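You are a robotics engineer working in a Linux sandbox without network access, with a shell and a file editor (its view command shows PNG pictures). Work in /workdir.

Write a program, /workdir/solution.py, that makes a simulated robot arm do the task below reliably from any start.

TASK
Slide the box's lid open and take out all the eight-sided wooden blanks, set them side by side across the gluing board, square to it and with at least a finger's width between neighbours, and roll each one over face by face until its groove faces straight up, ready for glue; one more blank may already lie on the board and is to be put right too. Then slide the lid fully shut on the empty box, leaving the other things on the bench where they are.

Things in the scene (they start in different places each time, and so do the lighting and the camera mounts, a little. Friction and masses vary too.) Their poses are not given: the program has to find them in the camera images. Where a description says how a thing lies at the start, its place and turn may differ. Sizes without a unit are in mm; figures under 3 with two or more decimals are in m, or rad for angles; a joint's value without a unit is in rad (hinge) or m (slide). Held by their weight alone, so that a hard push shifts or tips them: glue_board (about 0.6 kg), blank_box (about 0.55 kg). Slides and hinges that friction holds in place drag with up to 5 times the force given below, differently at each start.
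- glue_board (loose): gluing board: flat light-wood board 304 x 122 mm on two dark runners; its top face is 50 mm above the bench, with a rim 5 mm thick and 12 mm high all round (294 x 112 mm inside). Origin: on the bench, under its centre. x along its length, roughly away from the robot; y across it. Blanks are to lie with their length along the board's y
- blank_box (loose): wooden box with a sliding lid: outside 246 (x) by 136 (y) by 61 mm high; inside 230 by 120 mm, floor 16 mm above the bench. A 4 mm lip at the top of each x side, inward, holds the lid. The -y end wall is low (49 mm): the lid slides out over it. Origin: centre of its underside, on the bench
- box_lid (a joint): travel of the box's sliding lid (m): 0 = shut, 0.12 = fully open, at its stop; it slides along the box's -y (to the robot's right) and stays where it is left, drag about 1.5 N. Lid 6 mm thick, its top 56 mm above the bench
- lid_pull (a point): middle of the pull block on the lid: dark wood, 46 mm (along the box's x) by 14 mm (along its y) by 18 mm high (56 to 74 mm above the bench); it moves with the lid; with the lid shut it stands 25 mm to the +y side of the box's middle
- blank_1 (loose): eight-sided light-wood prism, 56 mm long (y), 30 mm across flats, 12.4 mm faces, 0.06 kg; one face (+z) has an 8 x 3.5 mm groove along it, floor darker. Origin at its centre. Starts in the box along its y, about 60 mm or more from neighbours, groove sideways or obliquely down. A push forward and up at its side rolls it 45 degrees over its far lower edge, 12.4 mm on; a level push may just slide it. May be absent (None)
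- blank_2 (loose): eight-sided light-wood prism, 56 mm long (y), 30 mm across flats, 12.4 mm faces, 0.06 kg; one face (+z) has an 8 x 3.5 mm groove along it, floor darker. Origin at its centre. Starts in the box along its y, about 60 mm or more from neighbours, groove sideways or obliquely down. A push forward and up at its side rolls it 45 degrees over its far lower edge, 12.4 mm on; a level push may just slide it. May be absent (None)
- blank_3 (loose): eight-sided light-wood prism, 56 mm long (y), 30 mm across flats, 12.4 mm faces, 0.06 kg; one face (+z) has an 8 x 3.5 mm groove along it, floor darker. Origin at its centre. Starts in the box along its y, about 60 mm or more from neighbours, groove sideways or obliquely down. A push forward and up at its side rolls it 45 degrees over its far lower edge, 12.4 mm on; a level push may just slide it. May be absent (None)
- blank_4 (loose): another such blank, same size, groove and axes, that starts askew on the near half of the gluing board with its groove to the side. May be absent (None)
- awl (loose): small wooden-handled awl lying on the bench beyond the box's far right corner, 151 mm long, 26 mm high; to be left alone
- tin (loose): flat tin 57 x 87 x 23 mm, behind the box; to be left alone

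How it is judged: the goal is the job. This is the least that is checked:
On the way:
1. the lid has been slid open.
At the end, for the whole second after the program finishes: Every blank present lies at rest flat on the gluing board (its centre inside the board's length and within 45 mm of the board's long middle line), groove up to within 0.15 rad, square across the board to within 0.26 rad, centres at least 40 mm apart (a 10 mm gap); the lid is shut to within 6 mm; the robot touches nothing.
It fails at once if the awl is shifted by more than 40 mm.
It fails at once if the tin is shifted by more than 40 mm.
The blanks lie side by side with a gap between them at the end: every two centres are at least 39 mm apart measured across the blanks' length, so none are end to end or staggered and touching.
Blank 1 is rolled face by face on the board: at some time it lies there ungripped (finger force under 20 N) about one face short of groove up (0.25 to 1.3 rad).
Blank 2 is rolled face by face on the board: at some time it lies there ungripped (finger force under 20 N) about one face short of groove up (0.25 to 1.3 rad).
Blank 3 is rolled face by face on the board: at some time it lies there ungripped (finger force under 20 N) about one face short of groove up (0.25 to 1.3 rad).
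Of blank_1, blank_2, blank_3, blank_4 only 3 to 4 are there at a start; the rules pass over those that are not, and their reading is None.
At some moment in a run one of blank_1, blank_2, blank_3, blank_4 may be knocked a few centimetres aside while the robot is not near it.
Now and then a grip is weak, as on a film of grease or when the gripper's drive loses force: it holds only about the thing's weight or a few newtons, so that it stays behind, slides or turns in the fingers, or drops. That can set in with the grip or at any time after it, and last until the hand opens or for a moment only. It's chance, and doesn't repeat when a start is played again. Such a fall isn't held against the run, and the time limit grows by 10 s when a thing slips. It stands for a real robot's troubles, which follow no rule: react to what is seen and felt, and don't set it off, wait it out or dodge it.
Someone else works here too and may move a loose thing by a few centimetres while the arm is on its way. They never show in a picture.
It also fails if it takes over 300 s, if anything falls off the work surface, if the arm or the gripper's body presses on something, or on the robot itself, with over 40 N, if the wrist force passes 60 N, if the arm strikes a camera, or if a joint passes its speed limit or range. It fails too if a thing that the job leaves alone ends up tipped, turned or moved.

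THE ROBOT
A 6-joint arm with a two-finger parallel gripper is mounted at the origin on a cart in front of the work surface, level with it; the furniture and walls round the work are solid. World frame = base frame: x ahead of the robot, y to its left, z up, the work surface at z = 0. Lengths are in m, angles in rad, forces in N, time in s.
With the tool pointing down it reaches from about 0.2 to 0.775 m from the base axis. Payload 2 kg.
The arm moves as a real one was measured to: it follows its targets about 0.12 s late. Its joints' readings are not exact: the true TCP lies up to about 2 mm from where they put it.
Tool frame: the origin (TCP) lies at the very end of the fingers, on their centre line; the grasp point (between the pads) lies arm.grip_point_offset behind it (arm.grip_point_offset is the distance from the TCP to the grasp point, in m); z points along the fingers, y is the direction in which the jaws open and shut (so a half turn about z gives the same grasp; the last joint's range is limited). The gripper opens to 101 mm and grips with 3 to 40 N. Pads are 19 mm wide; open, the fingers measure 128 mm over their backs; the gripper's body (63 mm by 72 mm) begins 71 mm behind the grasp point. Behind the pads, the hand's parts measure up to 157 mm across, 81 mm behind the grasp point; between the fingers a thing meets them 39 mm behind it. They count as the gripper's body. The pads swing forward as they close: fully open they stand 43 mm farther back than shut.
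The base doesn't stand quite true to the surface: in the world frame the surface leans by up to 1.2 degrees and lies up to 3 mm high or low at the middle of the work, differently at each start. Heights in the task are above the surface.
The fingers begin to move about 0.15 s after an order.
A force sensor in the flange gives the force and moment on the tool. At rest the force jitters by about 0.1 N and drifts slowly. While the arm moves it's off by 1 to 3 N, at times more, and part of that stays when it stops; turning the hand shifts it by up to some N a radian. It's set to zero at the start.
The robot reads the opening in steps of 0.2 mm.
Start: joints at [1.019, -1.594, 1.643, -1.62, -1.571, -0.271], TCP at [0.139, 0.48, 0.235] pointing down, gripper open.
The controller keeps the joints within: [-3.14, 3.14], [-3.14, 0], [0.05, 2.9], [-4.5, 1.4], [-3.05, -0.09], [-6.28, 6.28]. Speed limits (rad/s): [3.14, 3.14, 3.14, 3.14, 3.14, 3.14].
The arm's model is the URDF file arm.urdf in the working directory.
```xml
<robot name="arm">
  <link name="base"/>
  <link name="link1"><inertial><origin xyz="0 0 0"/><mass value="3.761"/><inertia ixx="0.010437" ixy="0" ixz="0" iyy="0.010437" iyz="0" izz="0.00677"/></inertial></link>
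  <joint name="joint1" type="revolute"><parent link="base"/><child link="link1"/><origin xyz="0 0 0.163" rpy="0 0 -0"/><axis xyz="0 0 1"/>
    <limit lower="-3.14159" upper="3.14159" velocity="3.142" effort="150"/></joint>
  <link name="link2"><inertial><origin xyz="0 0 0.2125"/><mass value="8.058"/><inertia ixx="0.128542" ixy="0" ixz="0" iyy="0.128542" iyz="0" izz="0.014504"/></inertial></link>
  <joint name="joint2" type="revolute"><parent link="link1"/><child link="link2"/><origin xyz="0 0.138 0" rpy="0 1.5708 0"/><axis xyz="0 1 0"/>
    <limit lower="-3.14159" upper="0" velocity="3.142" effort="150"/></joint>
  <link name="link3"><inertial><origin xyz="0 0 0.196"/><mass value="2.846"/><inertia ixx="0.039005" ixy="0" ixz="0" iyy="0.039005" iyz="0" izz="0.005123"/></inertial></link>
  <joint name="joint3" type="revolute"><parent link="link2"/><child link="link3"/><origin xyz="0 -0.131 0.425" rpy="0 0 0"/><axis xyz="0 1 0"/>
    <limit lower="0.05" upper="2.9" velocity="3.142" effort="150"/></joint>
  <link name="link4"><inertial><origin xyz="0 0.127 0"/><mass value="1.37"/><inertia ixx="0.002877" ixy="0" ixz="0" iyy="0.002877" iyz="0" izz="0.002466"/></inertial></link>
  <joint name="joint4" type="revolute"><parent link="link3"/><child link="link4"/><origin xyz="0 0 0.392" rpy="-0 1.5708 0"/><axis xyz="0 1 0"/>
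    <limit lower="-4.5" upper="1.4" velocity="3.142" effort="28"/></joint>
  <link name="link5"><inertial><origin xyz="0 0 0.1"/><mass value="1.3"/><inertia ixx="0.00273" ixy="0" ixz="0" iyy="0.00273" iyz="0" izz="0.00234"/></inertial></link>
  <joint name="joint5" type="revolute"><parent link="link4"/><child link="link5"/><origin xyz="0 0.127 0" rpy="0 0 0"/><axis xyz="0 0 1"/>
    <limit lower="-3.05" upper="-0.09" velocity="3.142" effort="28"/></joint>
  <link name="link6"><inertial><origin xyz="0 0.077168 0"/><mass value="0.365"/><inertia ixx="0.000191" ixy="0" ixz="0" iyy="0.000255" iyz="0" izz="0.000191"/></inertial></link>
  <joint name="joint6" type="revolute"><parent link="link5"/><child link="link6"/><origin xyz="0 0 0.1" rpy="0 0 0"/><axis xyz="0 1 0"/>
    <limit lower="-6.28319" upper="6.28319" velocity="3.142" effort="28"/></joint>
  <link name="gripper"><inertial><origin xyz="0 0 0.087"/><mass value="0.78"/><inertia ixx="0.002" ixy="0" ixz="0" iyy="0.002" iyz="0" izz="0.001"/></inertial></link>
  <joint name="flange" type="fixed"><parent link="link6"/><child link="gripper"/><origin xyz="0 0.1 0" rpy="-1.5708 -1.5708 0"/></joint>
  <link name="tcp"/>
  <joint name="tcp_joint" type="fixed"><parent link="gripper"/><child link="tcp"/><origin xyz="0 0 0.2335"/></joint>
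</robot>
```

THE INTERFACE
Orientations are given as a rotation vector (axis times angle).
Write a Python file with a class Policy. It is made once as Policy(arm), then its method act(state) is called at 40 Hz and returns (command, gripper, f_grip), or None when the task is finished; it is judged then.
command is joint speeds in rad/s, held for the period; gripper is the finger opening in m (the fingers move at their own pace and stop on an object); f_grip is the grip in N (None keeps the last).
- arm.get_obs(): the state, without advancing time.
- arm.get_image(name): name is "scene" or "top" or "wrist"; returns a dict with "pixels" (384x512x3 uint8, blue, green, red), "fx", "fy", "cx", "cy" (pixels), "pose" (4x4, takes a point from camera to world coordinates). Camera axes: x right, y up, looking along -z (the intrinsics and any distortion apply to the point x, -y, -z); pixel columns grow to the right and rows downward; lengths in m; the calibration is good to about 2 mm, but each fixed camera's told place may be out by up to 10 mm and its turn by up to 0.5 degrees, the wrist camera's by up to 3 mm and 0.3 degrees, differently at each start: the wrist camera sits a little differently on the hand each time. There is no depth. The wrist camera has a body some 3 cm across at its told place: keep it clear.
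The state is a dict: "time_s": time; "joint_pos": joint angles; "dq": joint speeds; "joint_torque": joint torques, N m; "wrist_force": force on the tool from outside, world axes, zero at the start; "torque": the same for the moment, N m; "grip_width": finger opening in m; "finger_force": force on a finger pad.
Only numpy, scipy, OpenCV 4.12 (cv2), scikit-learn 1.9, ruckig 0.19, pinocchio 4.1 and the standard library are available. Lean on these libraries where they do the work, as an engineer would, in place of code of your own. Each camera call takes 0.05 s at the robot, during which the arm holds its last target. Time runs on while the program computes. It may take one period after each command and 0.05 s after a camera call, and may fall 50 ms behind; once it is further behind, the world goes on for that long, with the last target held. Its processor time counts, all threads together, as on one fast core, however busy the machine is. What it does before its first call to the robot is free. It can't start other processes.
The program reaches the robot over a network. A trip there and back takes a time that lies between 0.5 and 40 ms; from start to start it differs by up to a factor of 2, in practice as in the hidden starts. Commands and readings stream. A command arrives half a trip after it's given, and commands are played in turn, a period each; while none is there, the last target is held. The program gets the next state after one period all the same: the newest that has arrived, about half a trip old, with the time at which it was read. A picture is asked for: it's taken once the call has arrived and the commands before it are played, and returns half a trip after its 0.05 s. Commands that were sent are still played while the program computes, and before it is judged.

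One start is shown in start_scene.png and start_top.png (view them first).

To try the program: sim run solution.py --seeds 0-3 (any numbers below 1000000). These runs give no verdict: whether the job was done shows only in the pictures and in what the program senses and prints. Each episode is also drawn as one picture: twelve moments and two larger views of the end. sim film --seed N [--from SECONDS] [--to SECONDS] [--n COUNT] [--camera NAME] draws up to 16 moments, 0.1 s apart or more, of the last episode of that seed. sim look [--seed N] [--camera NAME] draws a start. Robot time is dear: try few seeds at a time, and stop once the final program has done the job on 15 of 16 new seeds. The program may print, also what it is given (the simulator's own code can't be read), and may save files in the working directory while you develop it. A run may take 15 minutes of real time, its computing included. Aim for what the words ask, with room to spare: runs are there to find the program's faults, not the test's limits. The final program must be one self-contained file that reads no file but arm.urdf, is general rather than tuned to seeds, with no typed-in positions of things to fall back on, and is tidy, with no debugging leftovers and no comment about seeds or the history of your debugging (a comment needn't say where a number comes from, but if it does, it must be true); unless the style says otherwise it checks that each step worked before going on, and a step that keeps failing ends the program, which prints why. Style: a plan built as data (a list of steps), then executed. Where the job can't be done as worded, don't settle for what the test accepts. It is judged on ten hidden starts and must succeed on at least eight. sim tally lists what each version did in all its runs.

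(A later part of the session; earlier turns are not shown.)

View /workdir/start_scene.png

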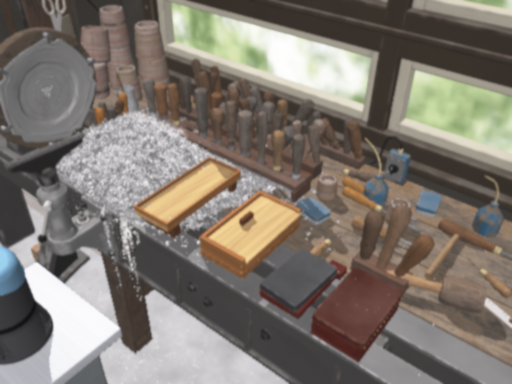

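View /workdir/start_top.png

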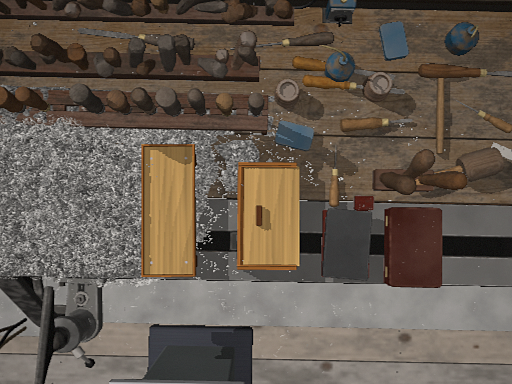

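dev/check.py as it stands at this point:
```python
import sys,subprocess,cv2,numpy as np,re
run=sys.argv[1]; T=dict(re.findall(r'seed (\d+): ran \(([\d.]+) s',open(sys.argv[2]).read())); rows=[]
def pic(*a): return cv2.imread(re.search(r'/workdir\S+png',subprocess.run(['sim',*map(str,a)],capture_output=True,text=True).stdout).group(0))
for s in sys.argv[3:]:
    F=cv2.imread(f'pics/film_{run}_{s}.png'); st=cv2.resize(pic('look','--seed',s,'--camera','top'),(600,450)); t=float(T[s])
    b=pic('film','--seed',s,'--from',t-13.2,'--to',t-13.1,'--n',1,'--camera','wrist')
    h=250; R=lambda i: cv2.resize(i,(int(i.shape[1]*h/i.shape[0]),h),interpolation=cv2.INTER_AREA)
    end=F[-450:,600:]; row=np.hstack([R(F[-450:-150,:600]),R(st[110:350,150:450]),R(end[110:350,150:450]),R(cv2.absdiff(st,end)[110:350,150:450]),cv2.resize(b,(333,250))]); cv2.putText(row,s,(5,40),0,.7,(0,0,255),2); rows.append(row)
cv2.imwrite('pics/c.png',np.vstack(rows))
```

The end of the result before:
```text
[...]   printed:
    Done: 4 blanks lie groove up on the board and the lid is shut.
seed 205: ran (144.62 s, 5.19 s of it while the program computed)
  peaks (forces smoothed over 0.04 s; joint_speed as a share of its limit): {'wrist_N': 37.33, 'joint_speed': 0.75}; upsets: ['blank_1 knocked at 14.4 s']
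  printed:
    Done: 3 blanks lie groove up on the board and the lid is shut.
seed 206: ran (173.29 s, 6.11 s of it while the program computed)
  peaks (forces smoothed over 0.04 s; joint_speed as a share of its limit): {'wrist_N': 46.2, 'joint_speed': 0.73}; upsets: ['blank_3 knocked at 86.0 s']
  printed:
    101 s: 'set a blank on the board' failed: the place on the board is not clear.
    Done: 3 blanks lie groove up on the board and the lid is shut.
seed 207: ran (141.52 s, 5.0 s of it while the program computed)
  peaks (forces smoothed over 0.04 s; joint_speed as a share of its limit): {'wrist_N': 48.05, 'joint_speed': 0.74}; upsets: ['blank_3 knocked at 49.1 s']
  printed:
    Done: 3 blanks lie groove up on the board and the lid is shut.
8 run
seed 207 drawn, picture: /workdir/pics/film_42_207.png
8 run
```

```bash
cd /workdir; sed -i 's/t-13.2/t-13.6/; s/t-13.1/t-13.5/; s/cv2.resize(b,(333,250))/cv2.resize(b[:,:b.shape[1]\/\/2],(333,250))/' dev/check.py; python3 dev/check.py 42 o2.txt 200 201 202 203 204 205 206 207; cp pics/c.png pics/c1.png; sim run solution.py --seeds 208-215 | tee o3.txt | grep -v drawn; python3 dev/check.py $(grep -o 'film_[0-9]*' o3.txt | head -1 | cut -c6-) o3.txt 208 209 210 211 212 213 214 215
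```

View /workdir/pics/c1.png

View /workdir/pics/c.png

```text
seed 208: ran (168.31 s, 5.97 s of it while the program computed)
  peaks (forces smoothed over 0.04 s; joint_speed as a share of its limit): {'wrist_N': 47.23, 'joint_speed': 0.78}; upsets: ['blank_1 knocked at 36.4 s']
  printed:
    Done: 4 blanks lie groove up on the board and the lid is shut.
seed 209: ran (152.81 s, 4.67 s of it while the program computed)
  peaks (forces smoothed over 0.04 s; joint_speed as a share of its limit): {'wrist_N': 36.96, 'joint_speed': 0.72}
  printed:
    Done: 4 blanks lie groove up on the board and the lid is shut.
seed 210: ran (157.76 s, 4.78 s of it while the program computed)
  peaks (forces smoothed over 0.04 s; joint_speed as a share of its limit): {'wrist_N': 48.19, 'joint_speed': 0.72}; upsets: ['blank_2 knocked at 45.2 s']
  printed:
    Done: 4 blanks lie groove up on the board and the lid is shut.
seed 211: ran (152.87 s, 4.73 s of it while the program computed)
  peaks (forces smoothed over 0.04 s; joint_speed as a share of its limit): {'wrist_N': 37.29, 'joint_speed': 0.75}; upsets: ['blank_4 knocked at 30.0 s']
  printed:
    Done: 4 blanks lie groove up on the board and the lid is shut.
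seed 212: ran (133.23 s, 4.47 s of it while the program computed)
  peaks (forces smoothed over 0.04 s; joint_speed as a share of its limit): {'wrist_N': 41.02, 'joint_speed': 0.72}
  printed:
    Done: 3 blanks lie groove up on the board and the lid is shut.
seed 213: ran (151.37 s, 4.78 s of it while the program computed)
  peaks (forces smoothed over 0.04 s; joint_speed as a share of its limit): {'wrist_N': 45.66, 'joint_speed': 0.72}
  printed:
    Done: 4 blanks lie groove up on the board and the lid is shut.
seed 214: ran (154.26 s, 5.34 s of it while the program computed)
  peaks (forces smoothed over 0.04 s; joint_speed as a share of its limit): {'wrist_N': 43.43, 'joint_speed': 0.77}; upsets: ['blank_4 knocked at 24.0 s']
  printed:
    Done: 4 blanks lie groove up on the board and the lid is shut.
seed 215: ran (89.96 s, 3.96 s of it while the program computed)
  peaks (forces smoothed over 0.04 s; joint_speed as a share of its limit): {'wrist_N': 44.98, 'joint_speed': 0.72}; upsets: ['blank_1 knocked at 59.1 s']
  printed:
    62 s: 'set a blank on the board' failed: the blank is not where it should be.
    71 s: 'set a blank on the board' failed: the blank is not where it should be.
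    80 s: 'set a blank on the board' failed: the blank is not where it should be.
    89 s: 'set a blank on the board' failed: the blank is not where it should be.
    Giving up: 'set a blank on the board' keeps failing.
8 run
```

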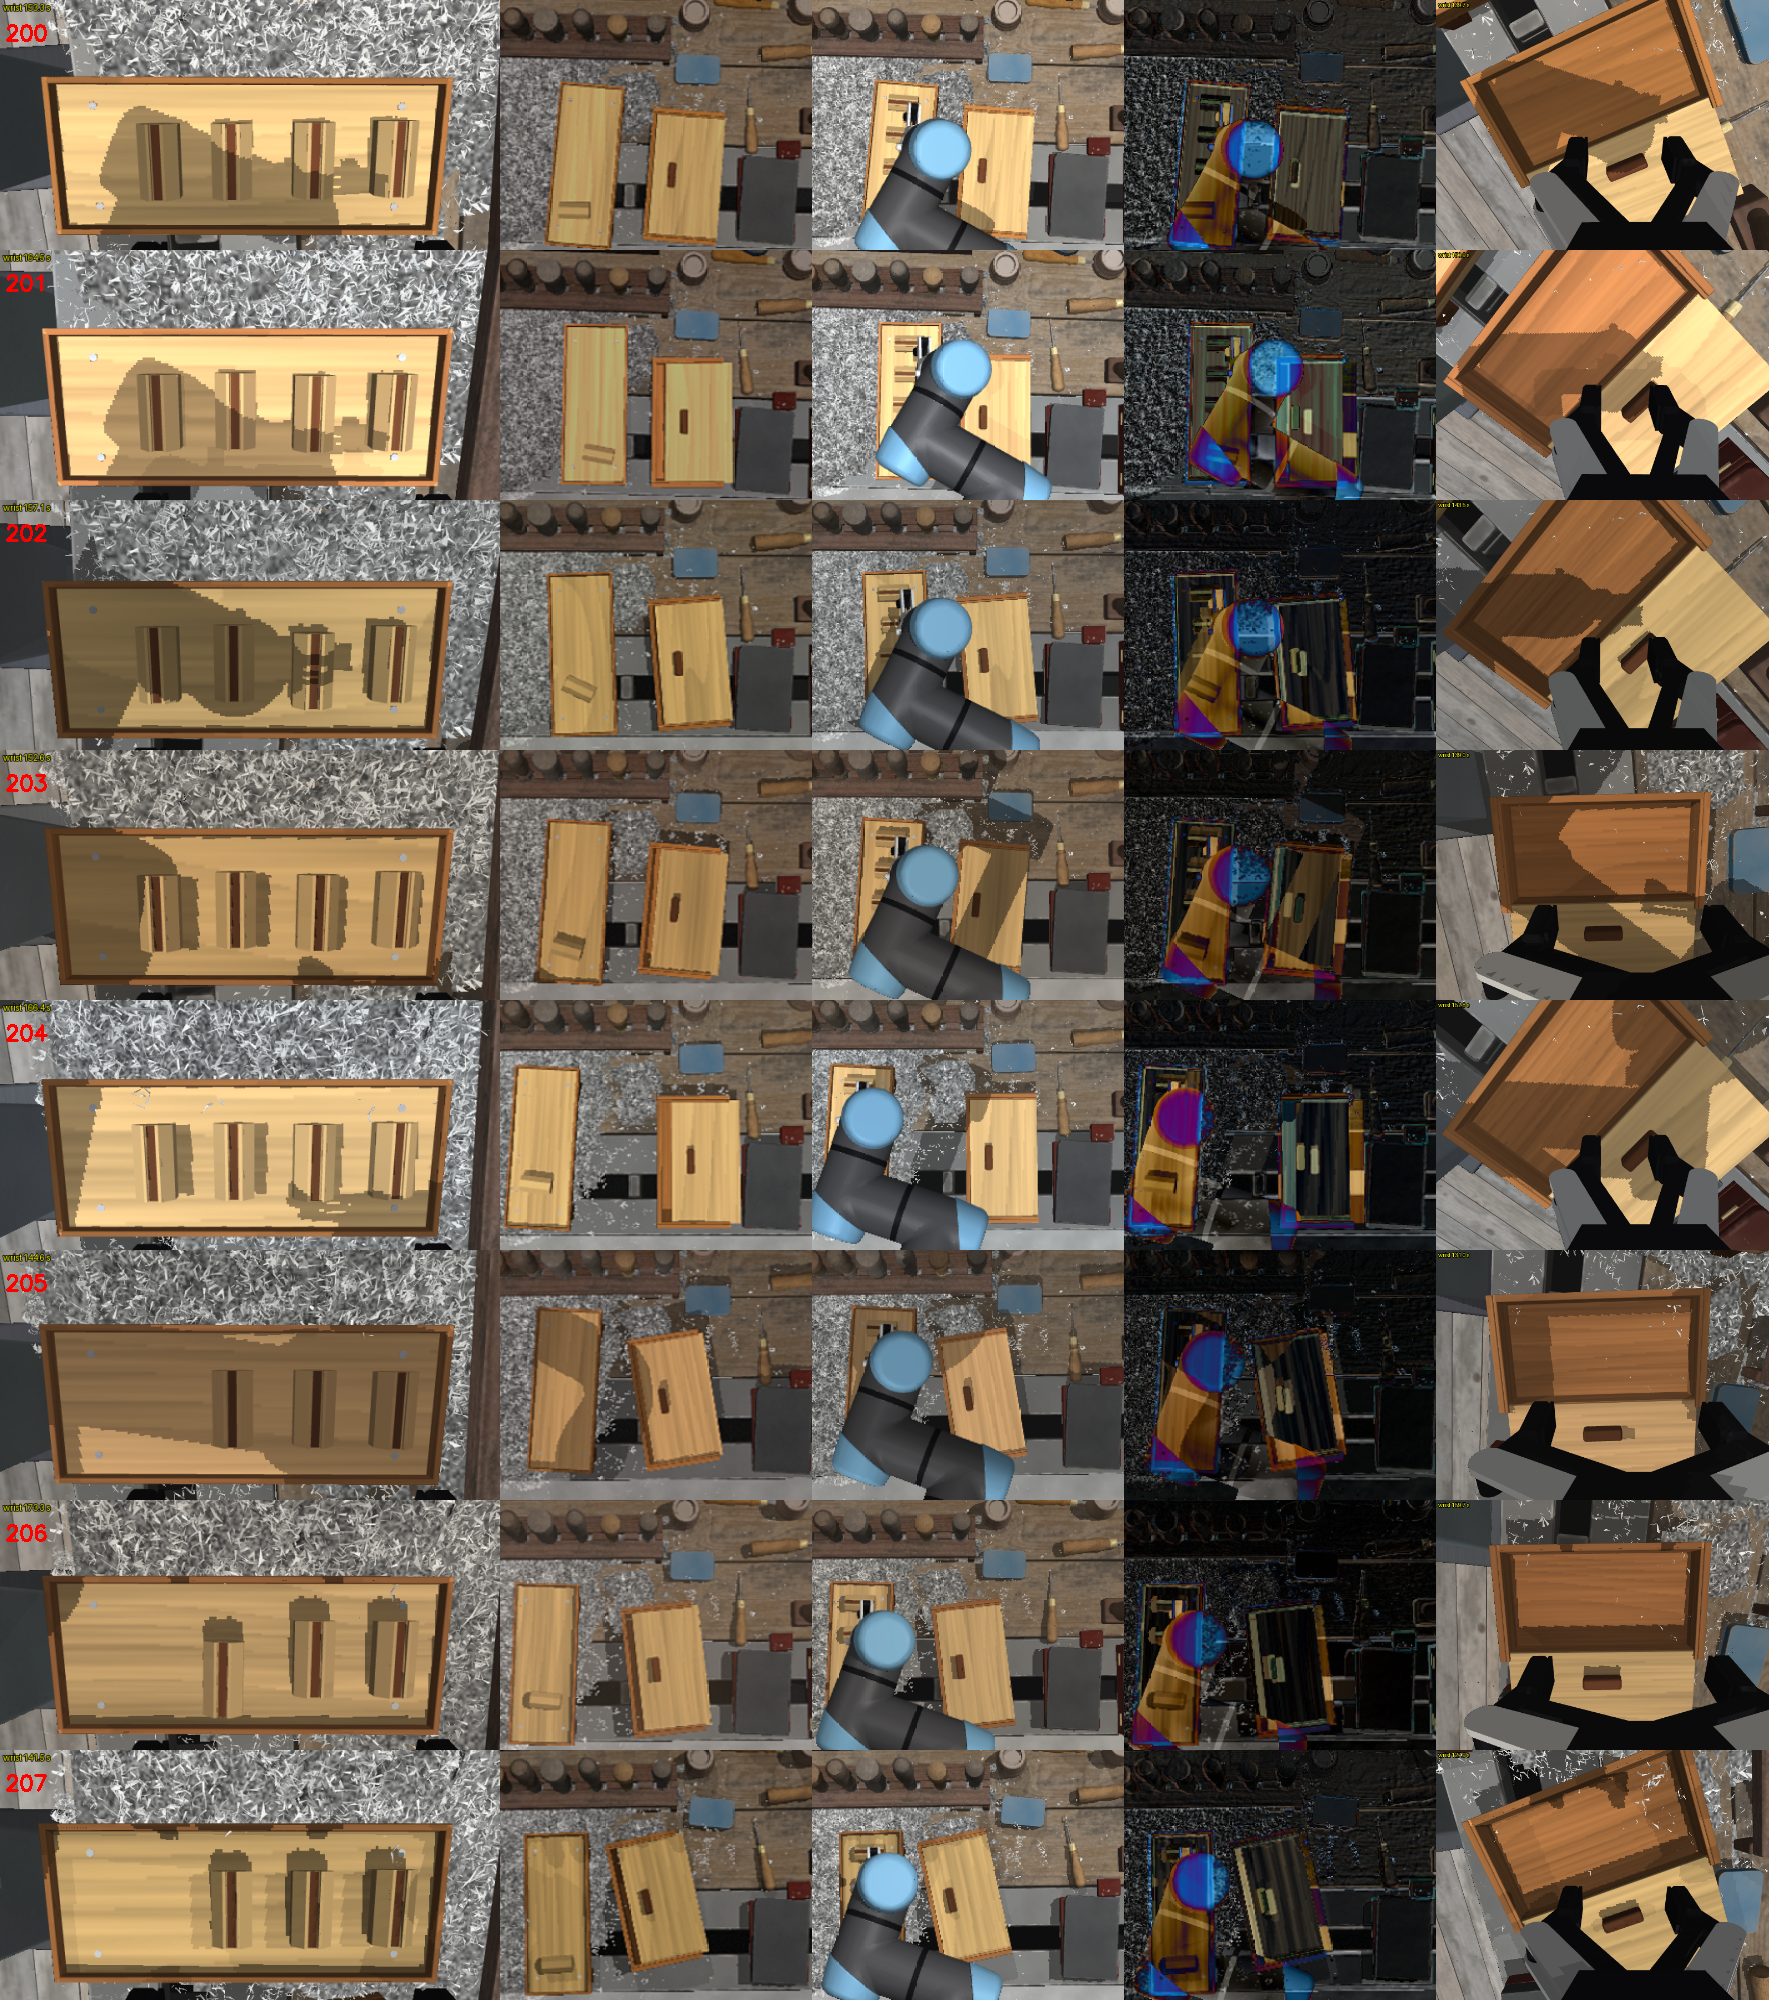

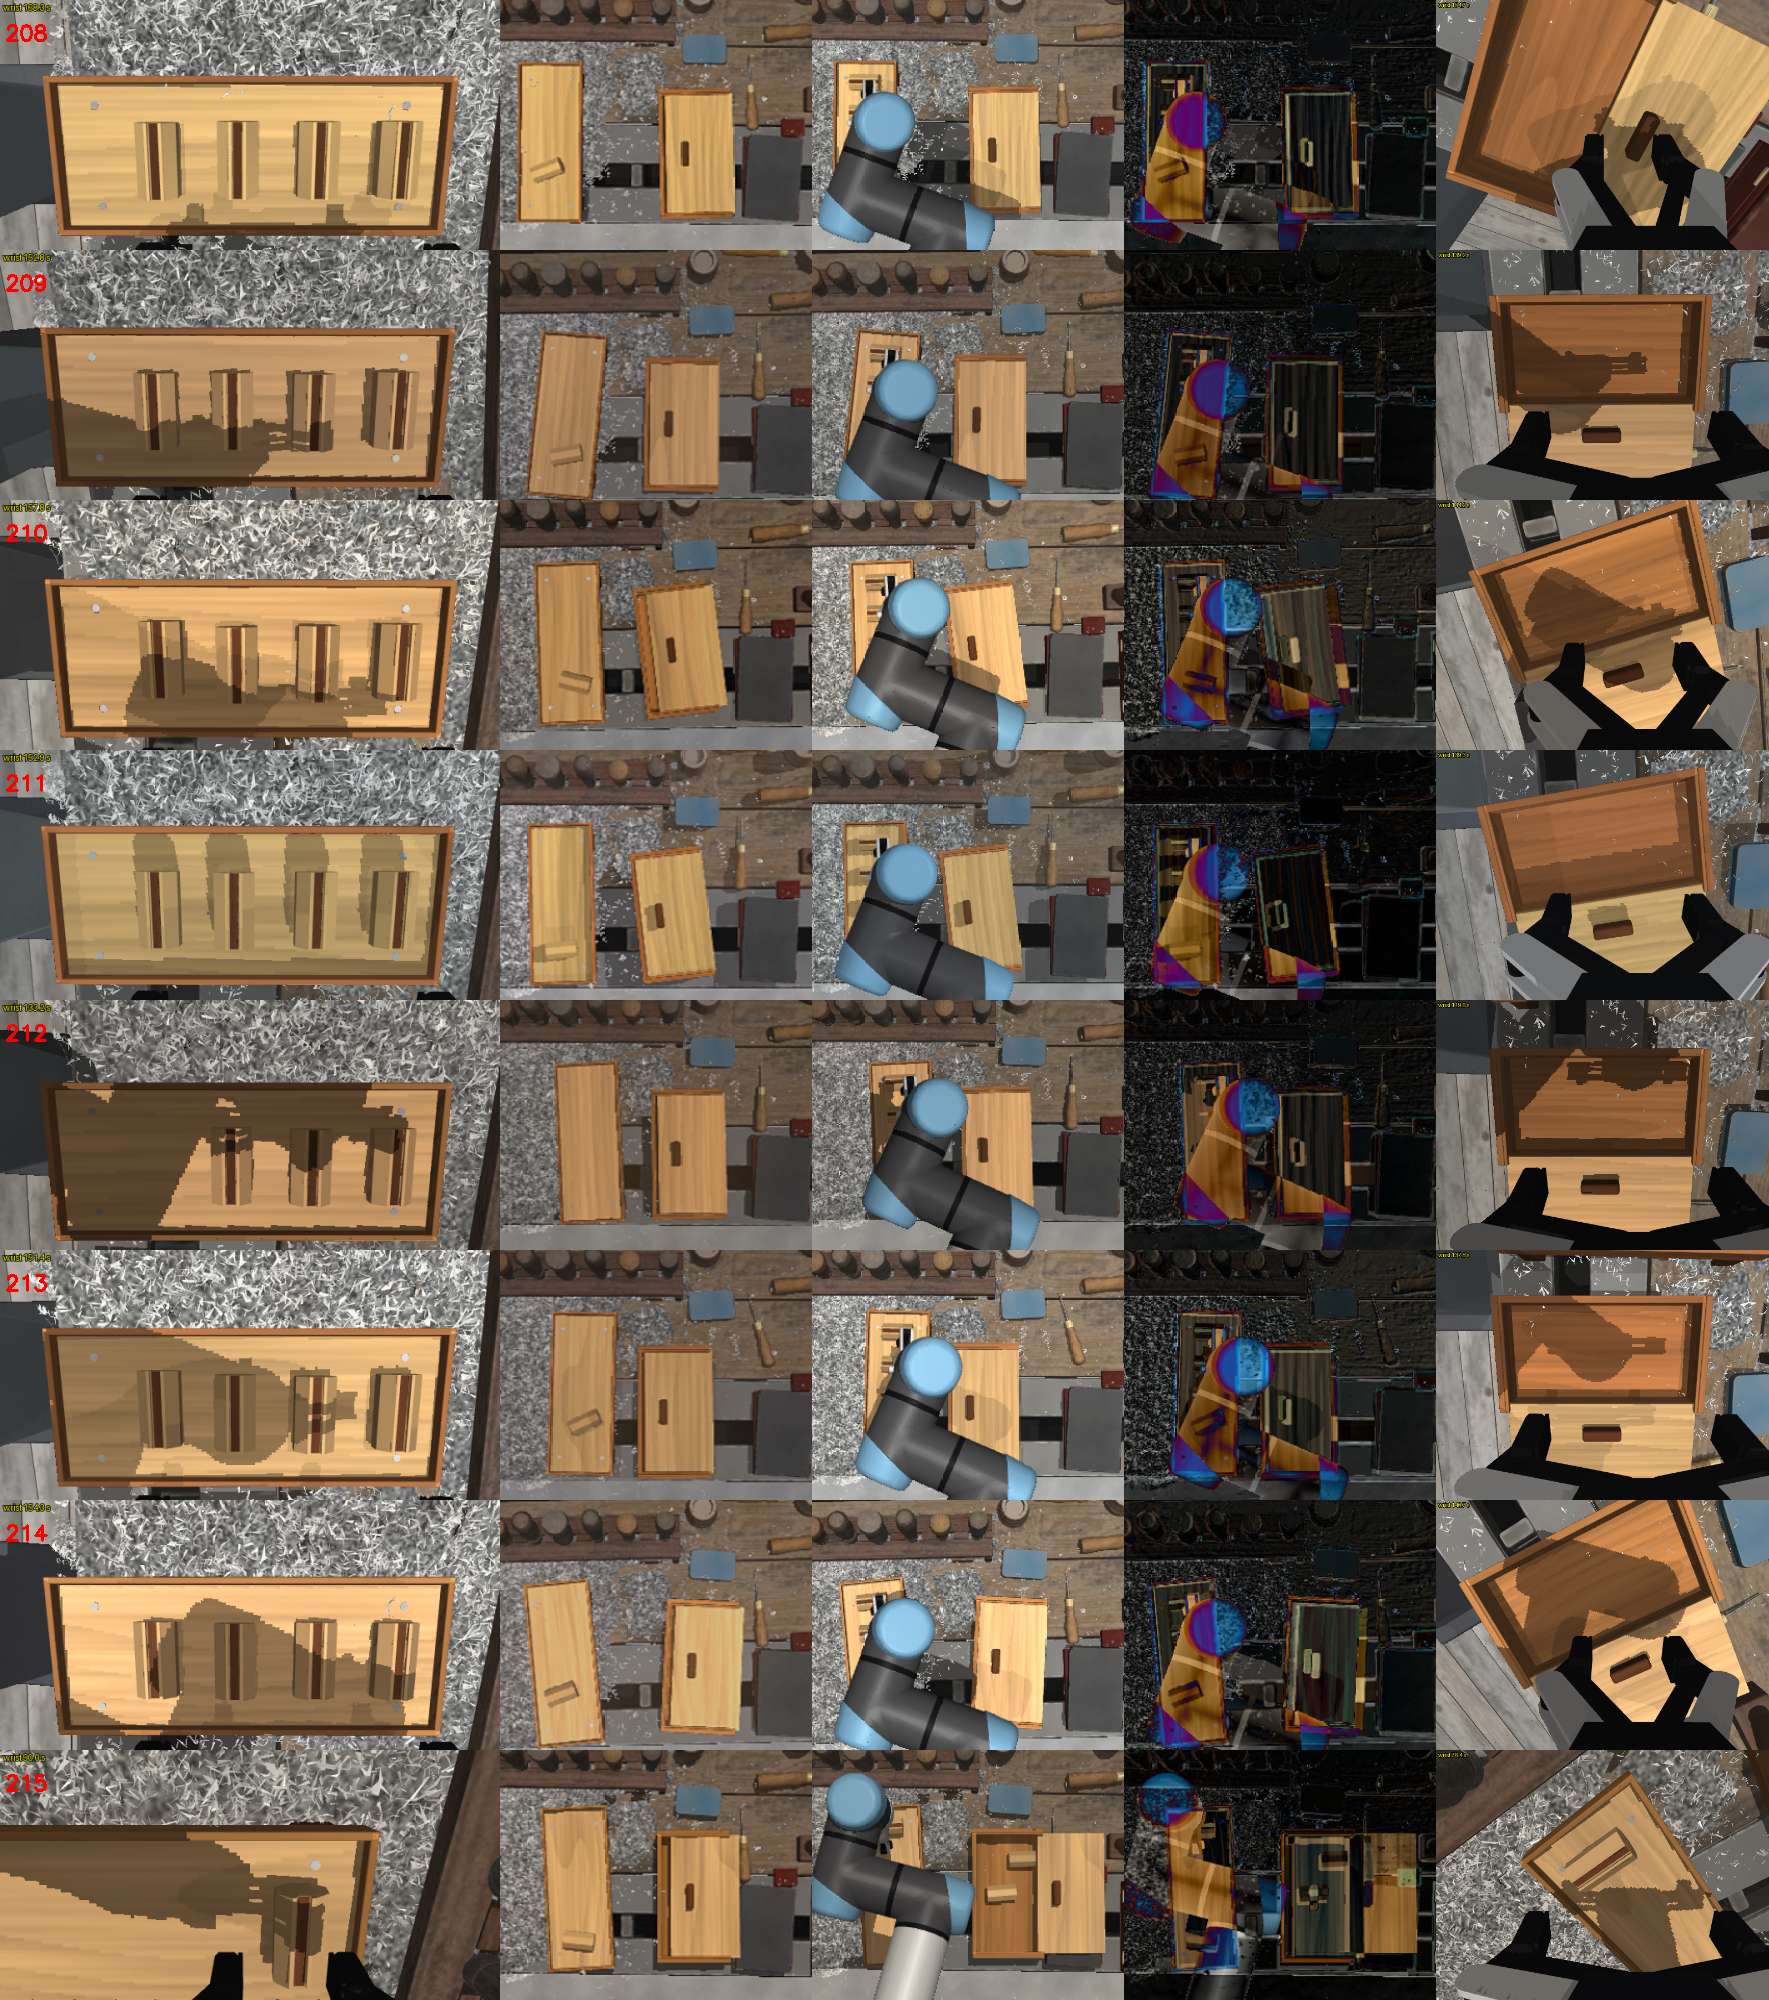

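```bash
cd /workdir; p=$(sim film --seed 215 --from 53.5 --to 62 --n 12 --camera wrist | grep -o '/workdir.*png'); cp $p pics/f.png; p=$(sim film --seed 206 --from 85 --to 103 --n 12 --camera wrist | grep -o '/workdir.*png'); cp $p pics/g.png; sim tally solution.py | tail -30
```

View /workdir/pics/f.png

View /workdir/pics/g.png

```text
versions 1-1: 2 runs
version 2, dev/p1.py: 2 runs, on seeds 1-2; peak wrist force 0 N, highest fall 0 mm, largest shift of a thing to be left alone 0 mm
version 3, dev/p1.py: 2 runs, on seeds 1-2; peak wrist force 24 N, highest fall 0 mm, largest shift of a thing to be left alone 0 mm
version 4, dev/p2.py: 1 runs, on seeds 2; peak wrist force 19 N, highest fall 0 mm, largest shift of a thing to be left alone 0 mm
version 5, devrun.py: 1 runs, on seeds 2; peak wrist force 36 N, highest fall 0 mm, largest shift of a thing to be left alone 0 mm
version 6, devrun.py: 4 runs, on seeds 3-6; peak wrist force 38 N, highest fall 0 mm, largest shift of a thing to be left alone 0 mm
version 7, devrun.py: 6 runs, on seeds 3,7-11; peak wrist force 37 N, highest fall 1 mm, largest shift of a thing to be left alone 0 mm
version 8, devrun.py: 3 runs, on seeds 7,10-11; peak wrist force 48 N, highest fall 0 mm, largest shift of a thing to be left alone 0 mm
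version 9, devdrop.py: 2 runs, on seeds 4,8; peak wrist force 39 N, highest fall 55 mm, largest shift of a thing to be left alone 0 mm
version 10, devdrop.py: 2 runs, on seeds 4,8; peak wrist force 40 N, highest fall 43 mm, largest shift of a thing to be left alone 0 mm
version 11, solution.py: 8 runs, on seeds 100-107; peak wrist force 48 N, highest fall 0 mm, largest shift of a thing to be left alone 0 mm
version 12, devdrop.py: 1 runs, on seeds 4; peak wrist force 40 N, highest fall 31 mm, largest shift of a thing to be left alone 0 mm
version 13, solution.py as it stands: 16 runs, on seeds 200-215; peak wrist force 48 N, highest fall 0 mm, largest shift of a thing to be left alone 0 mm
```

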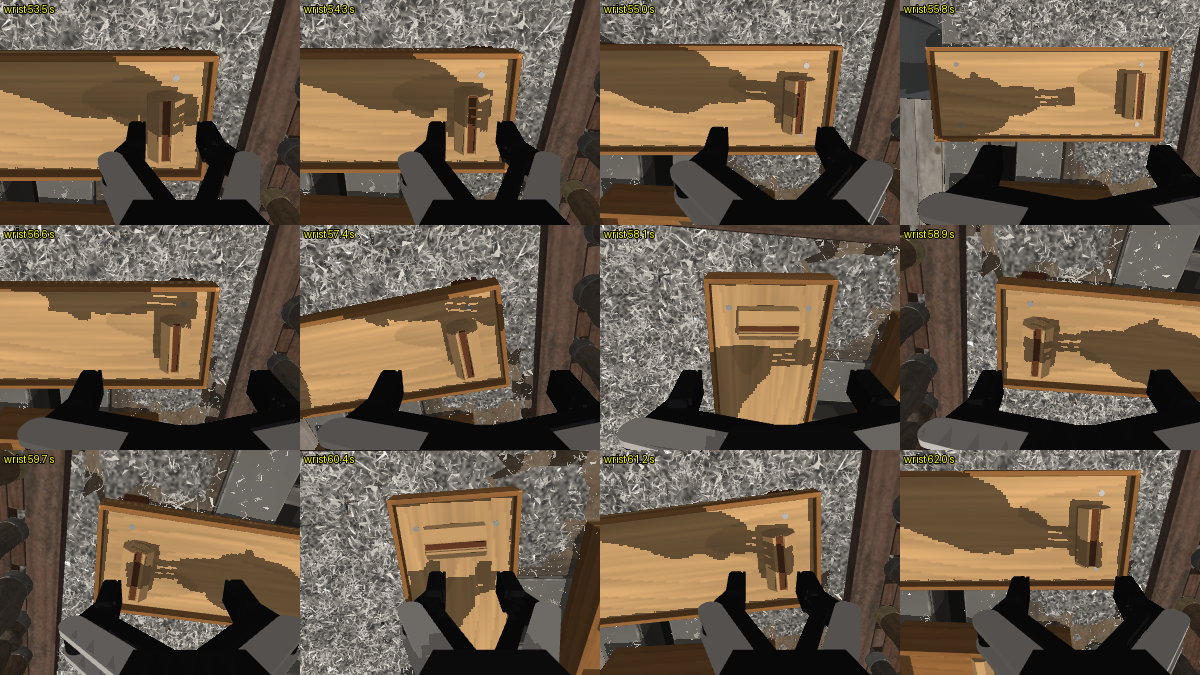

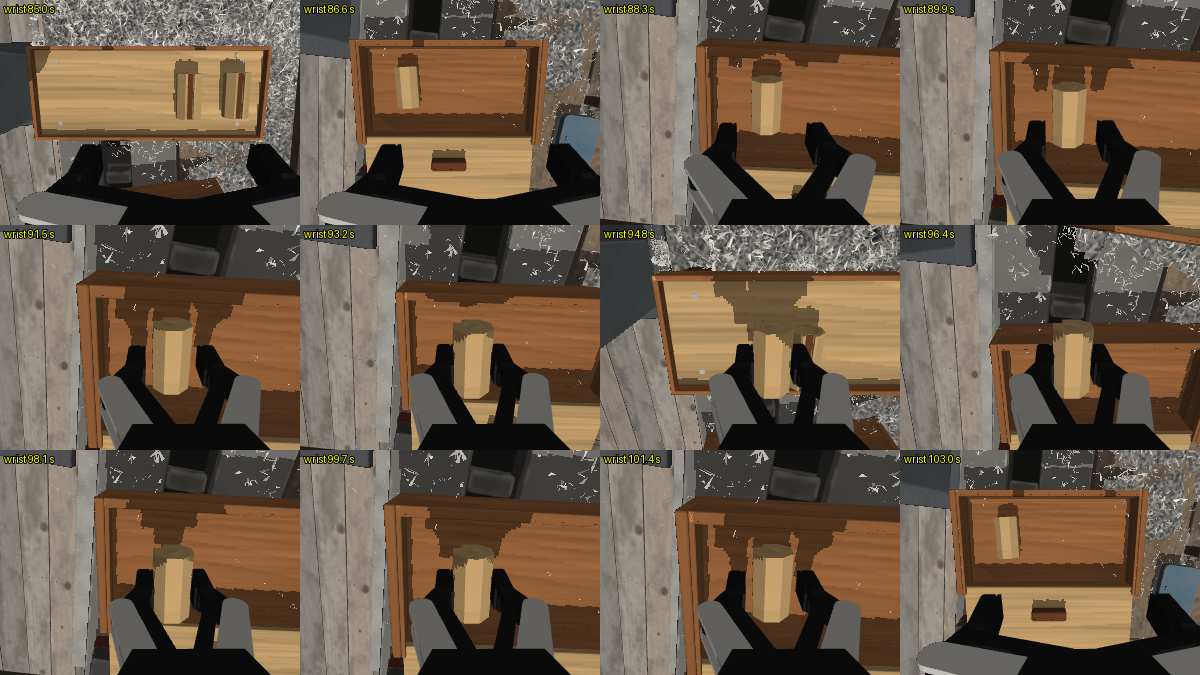

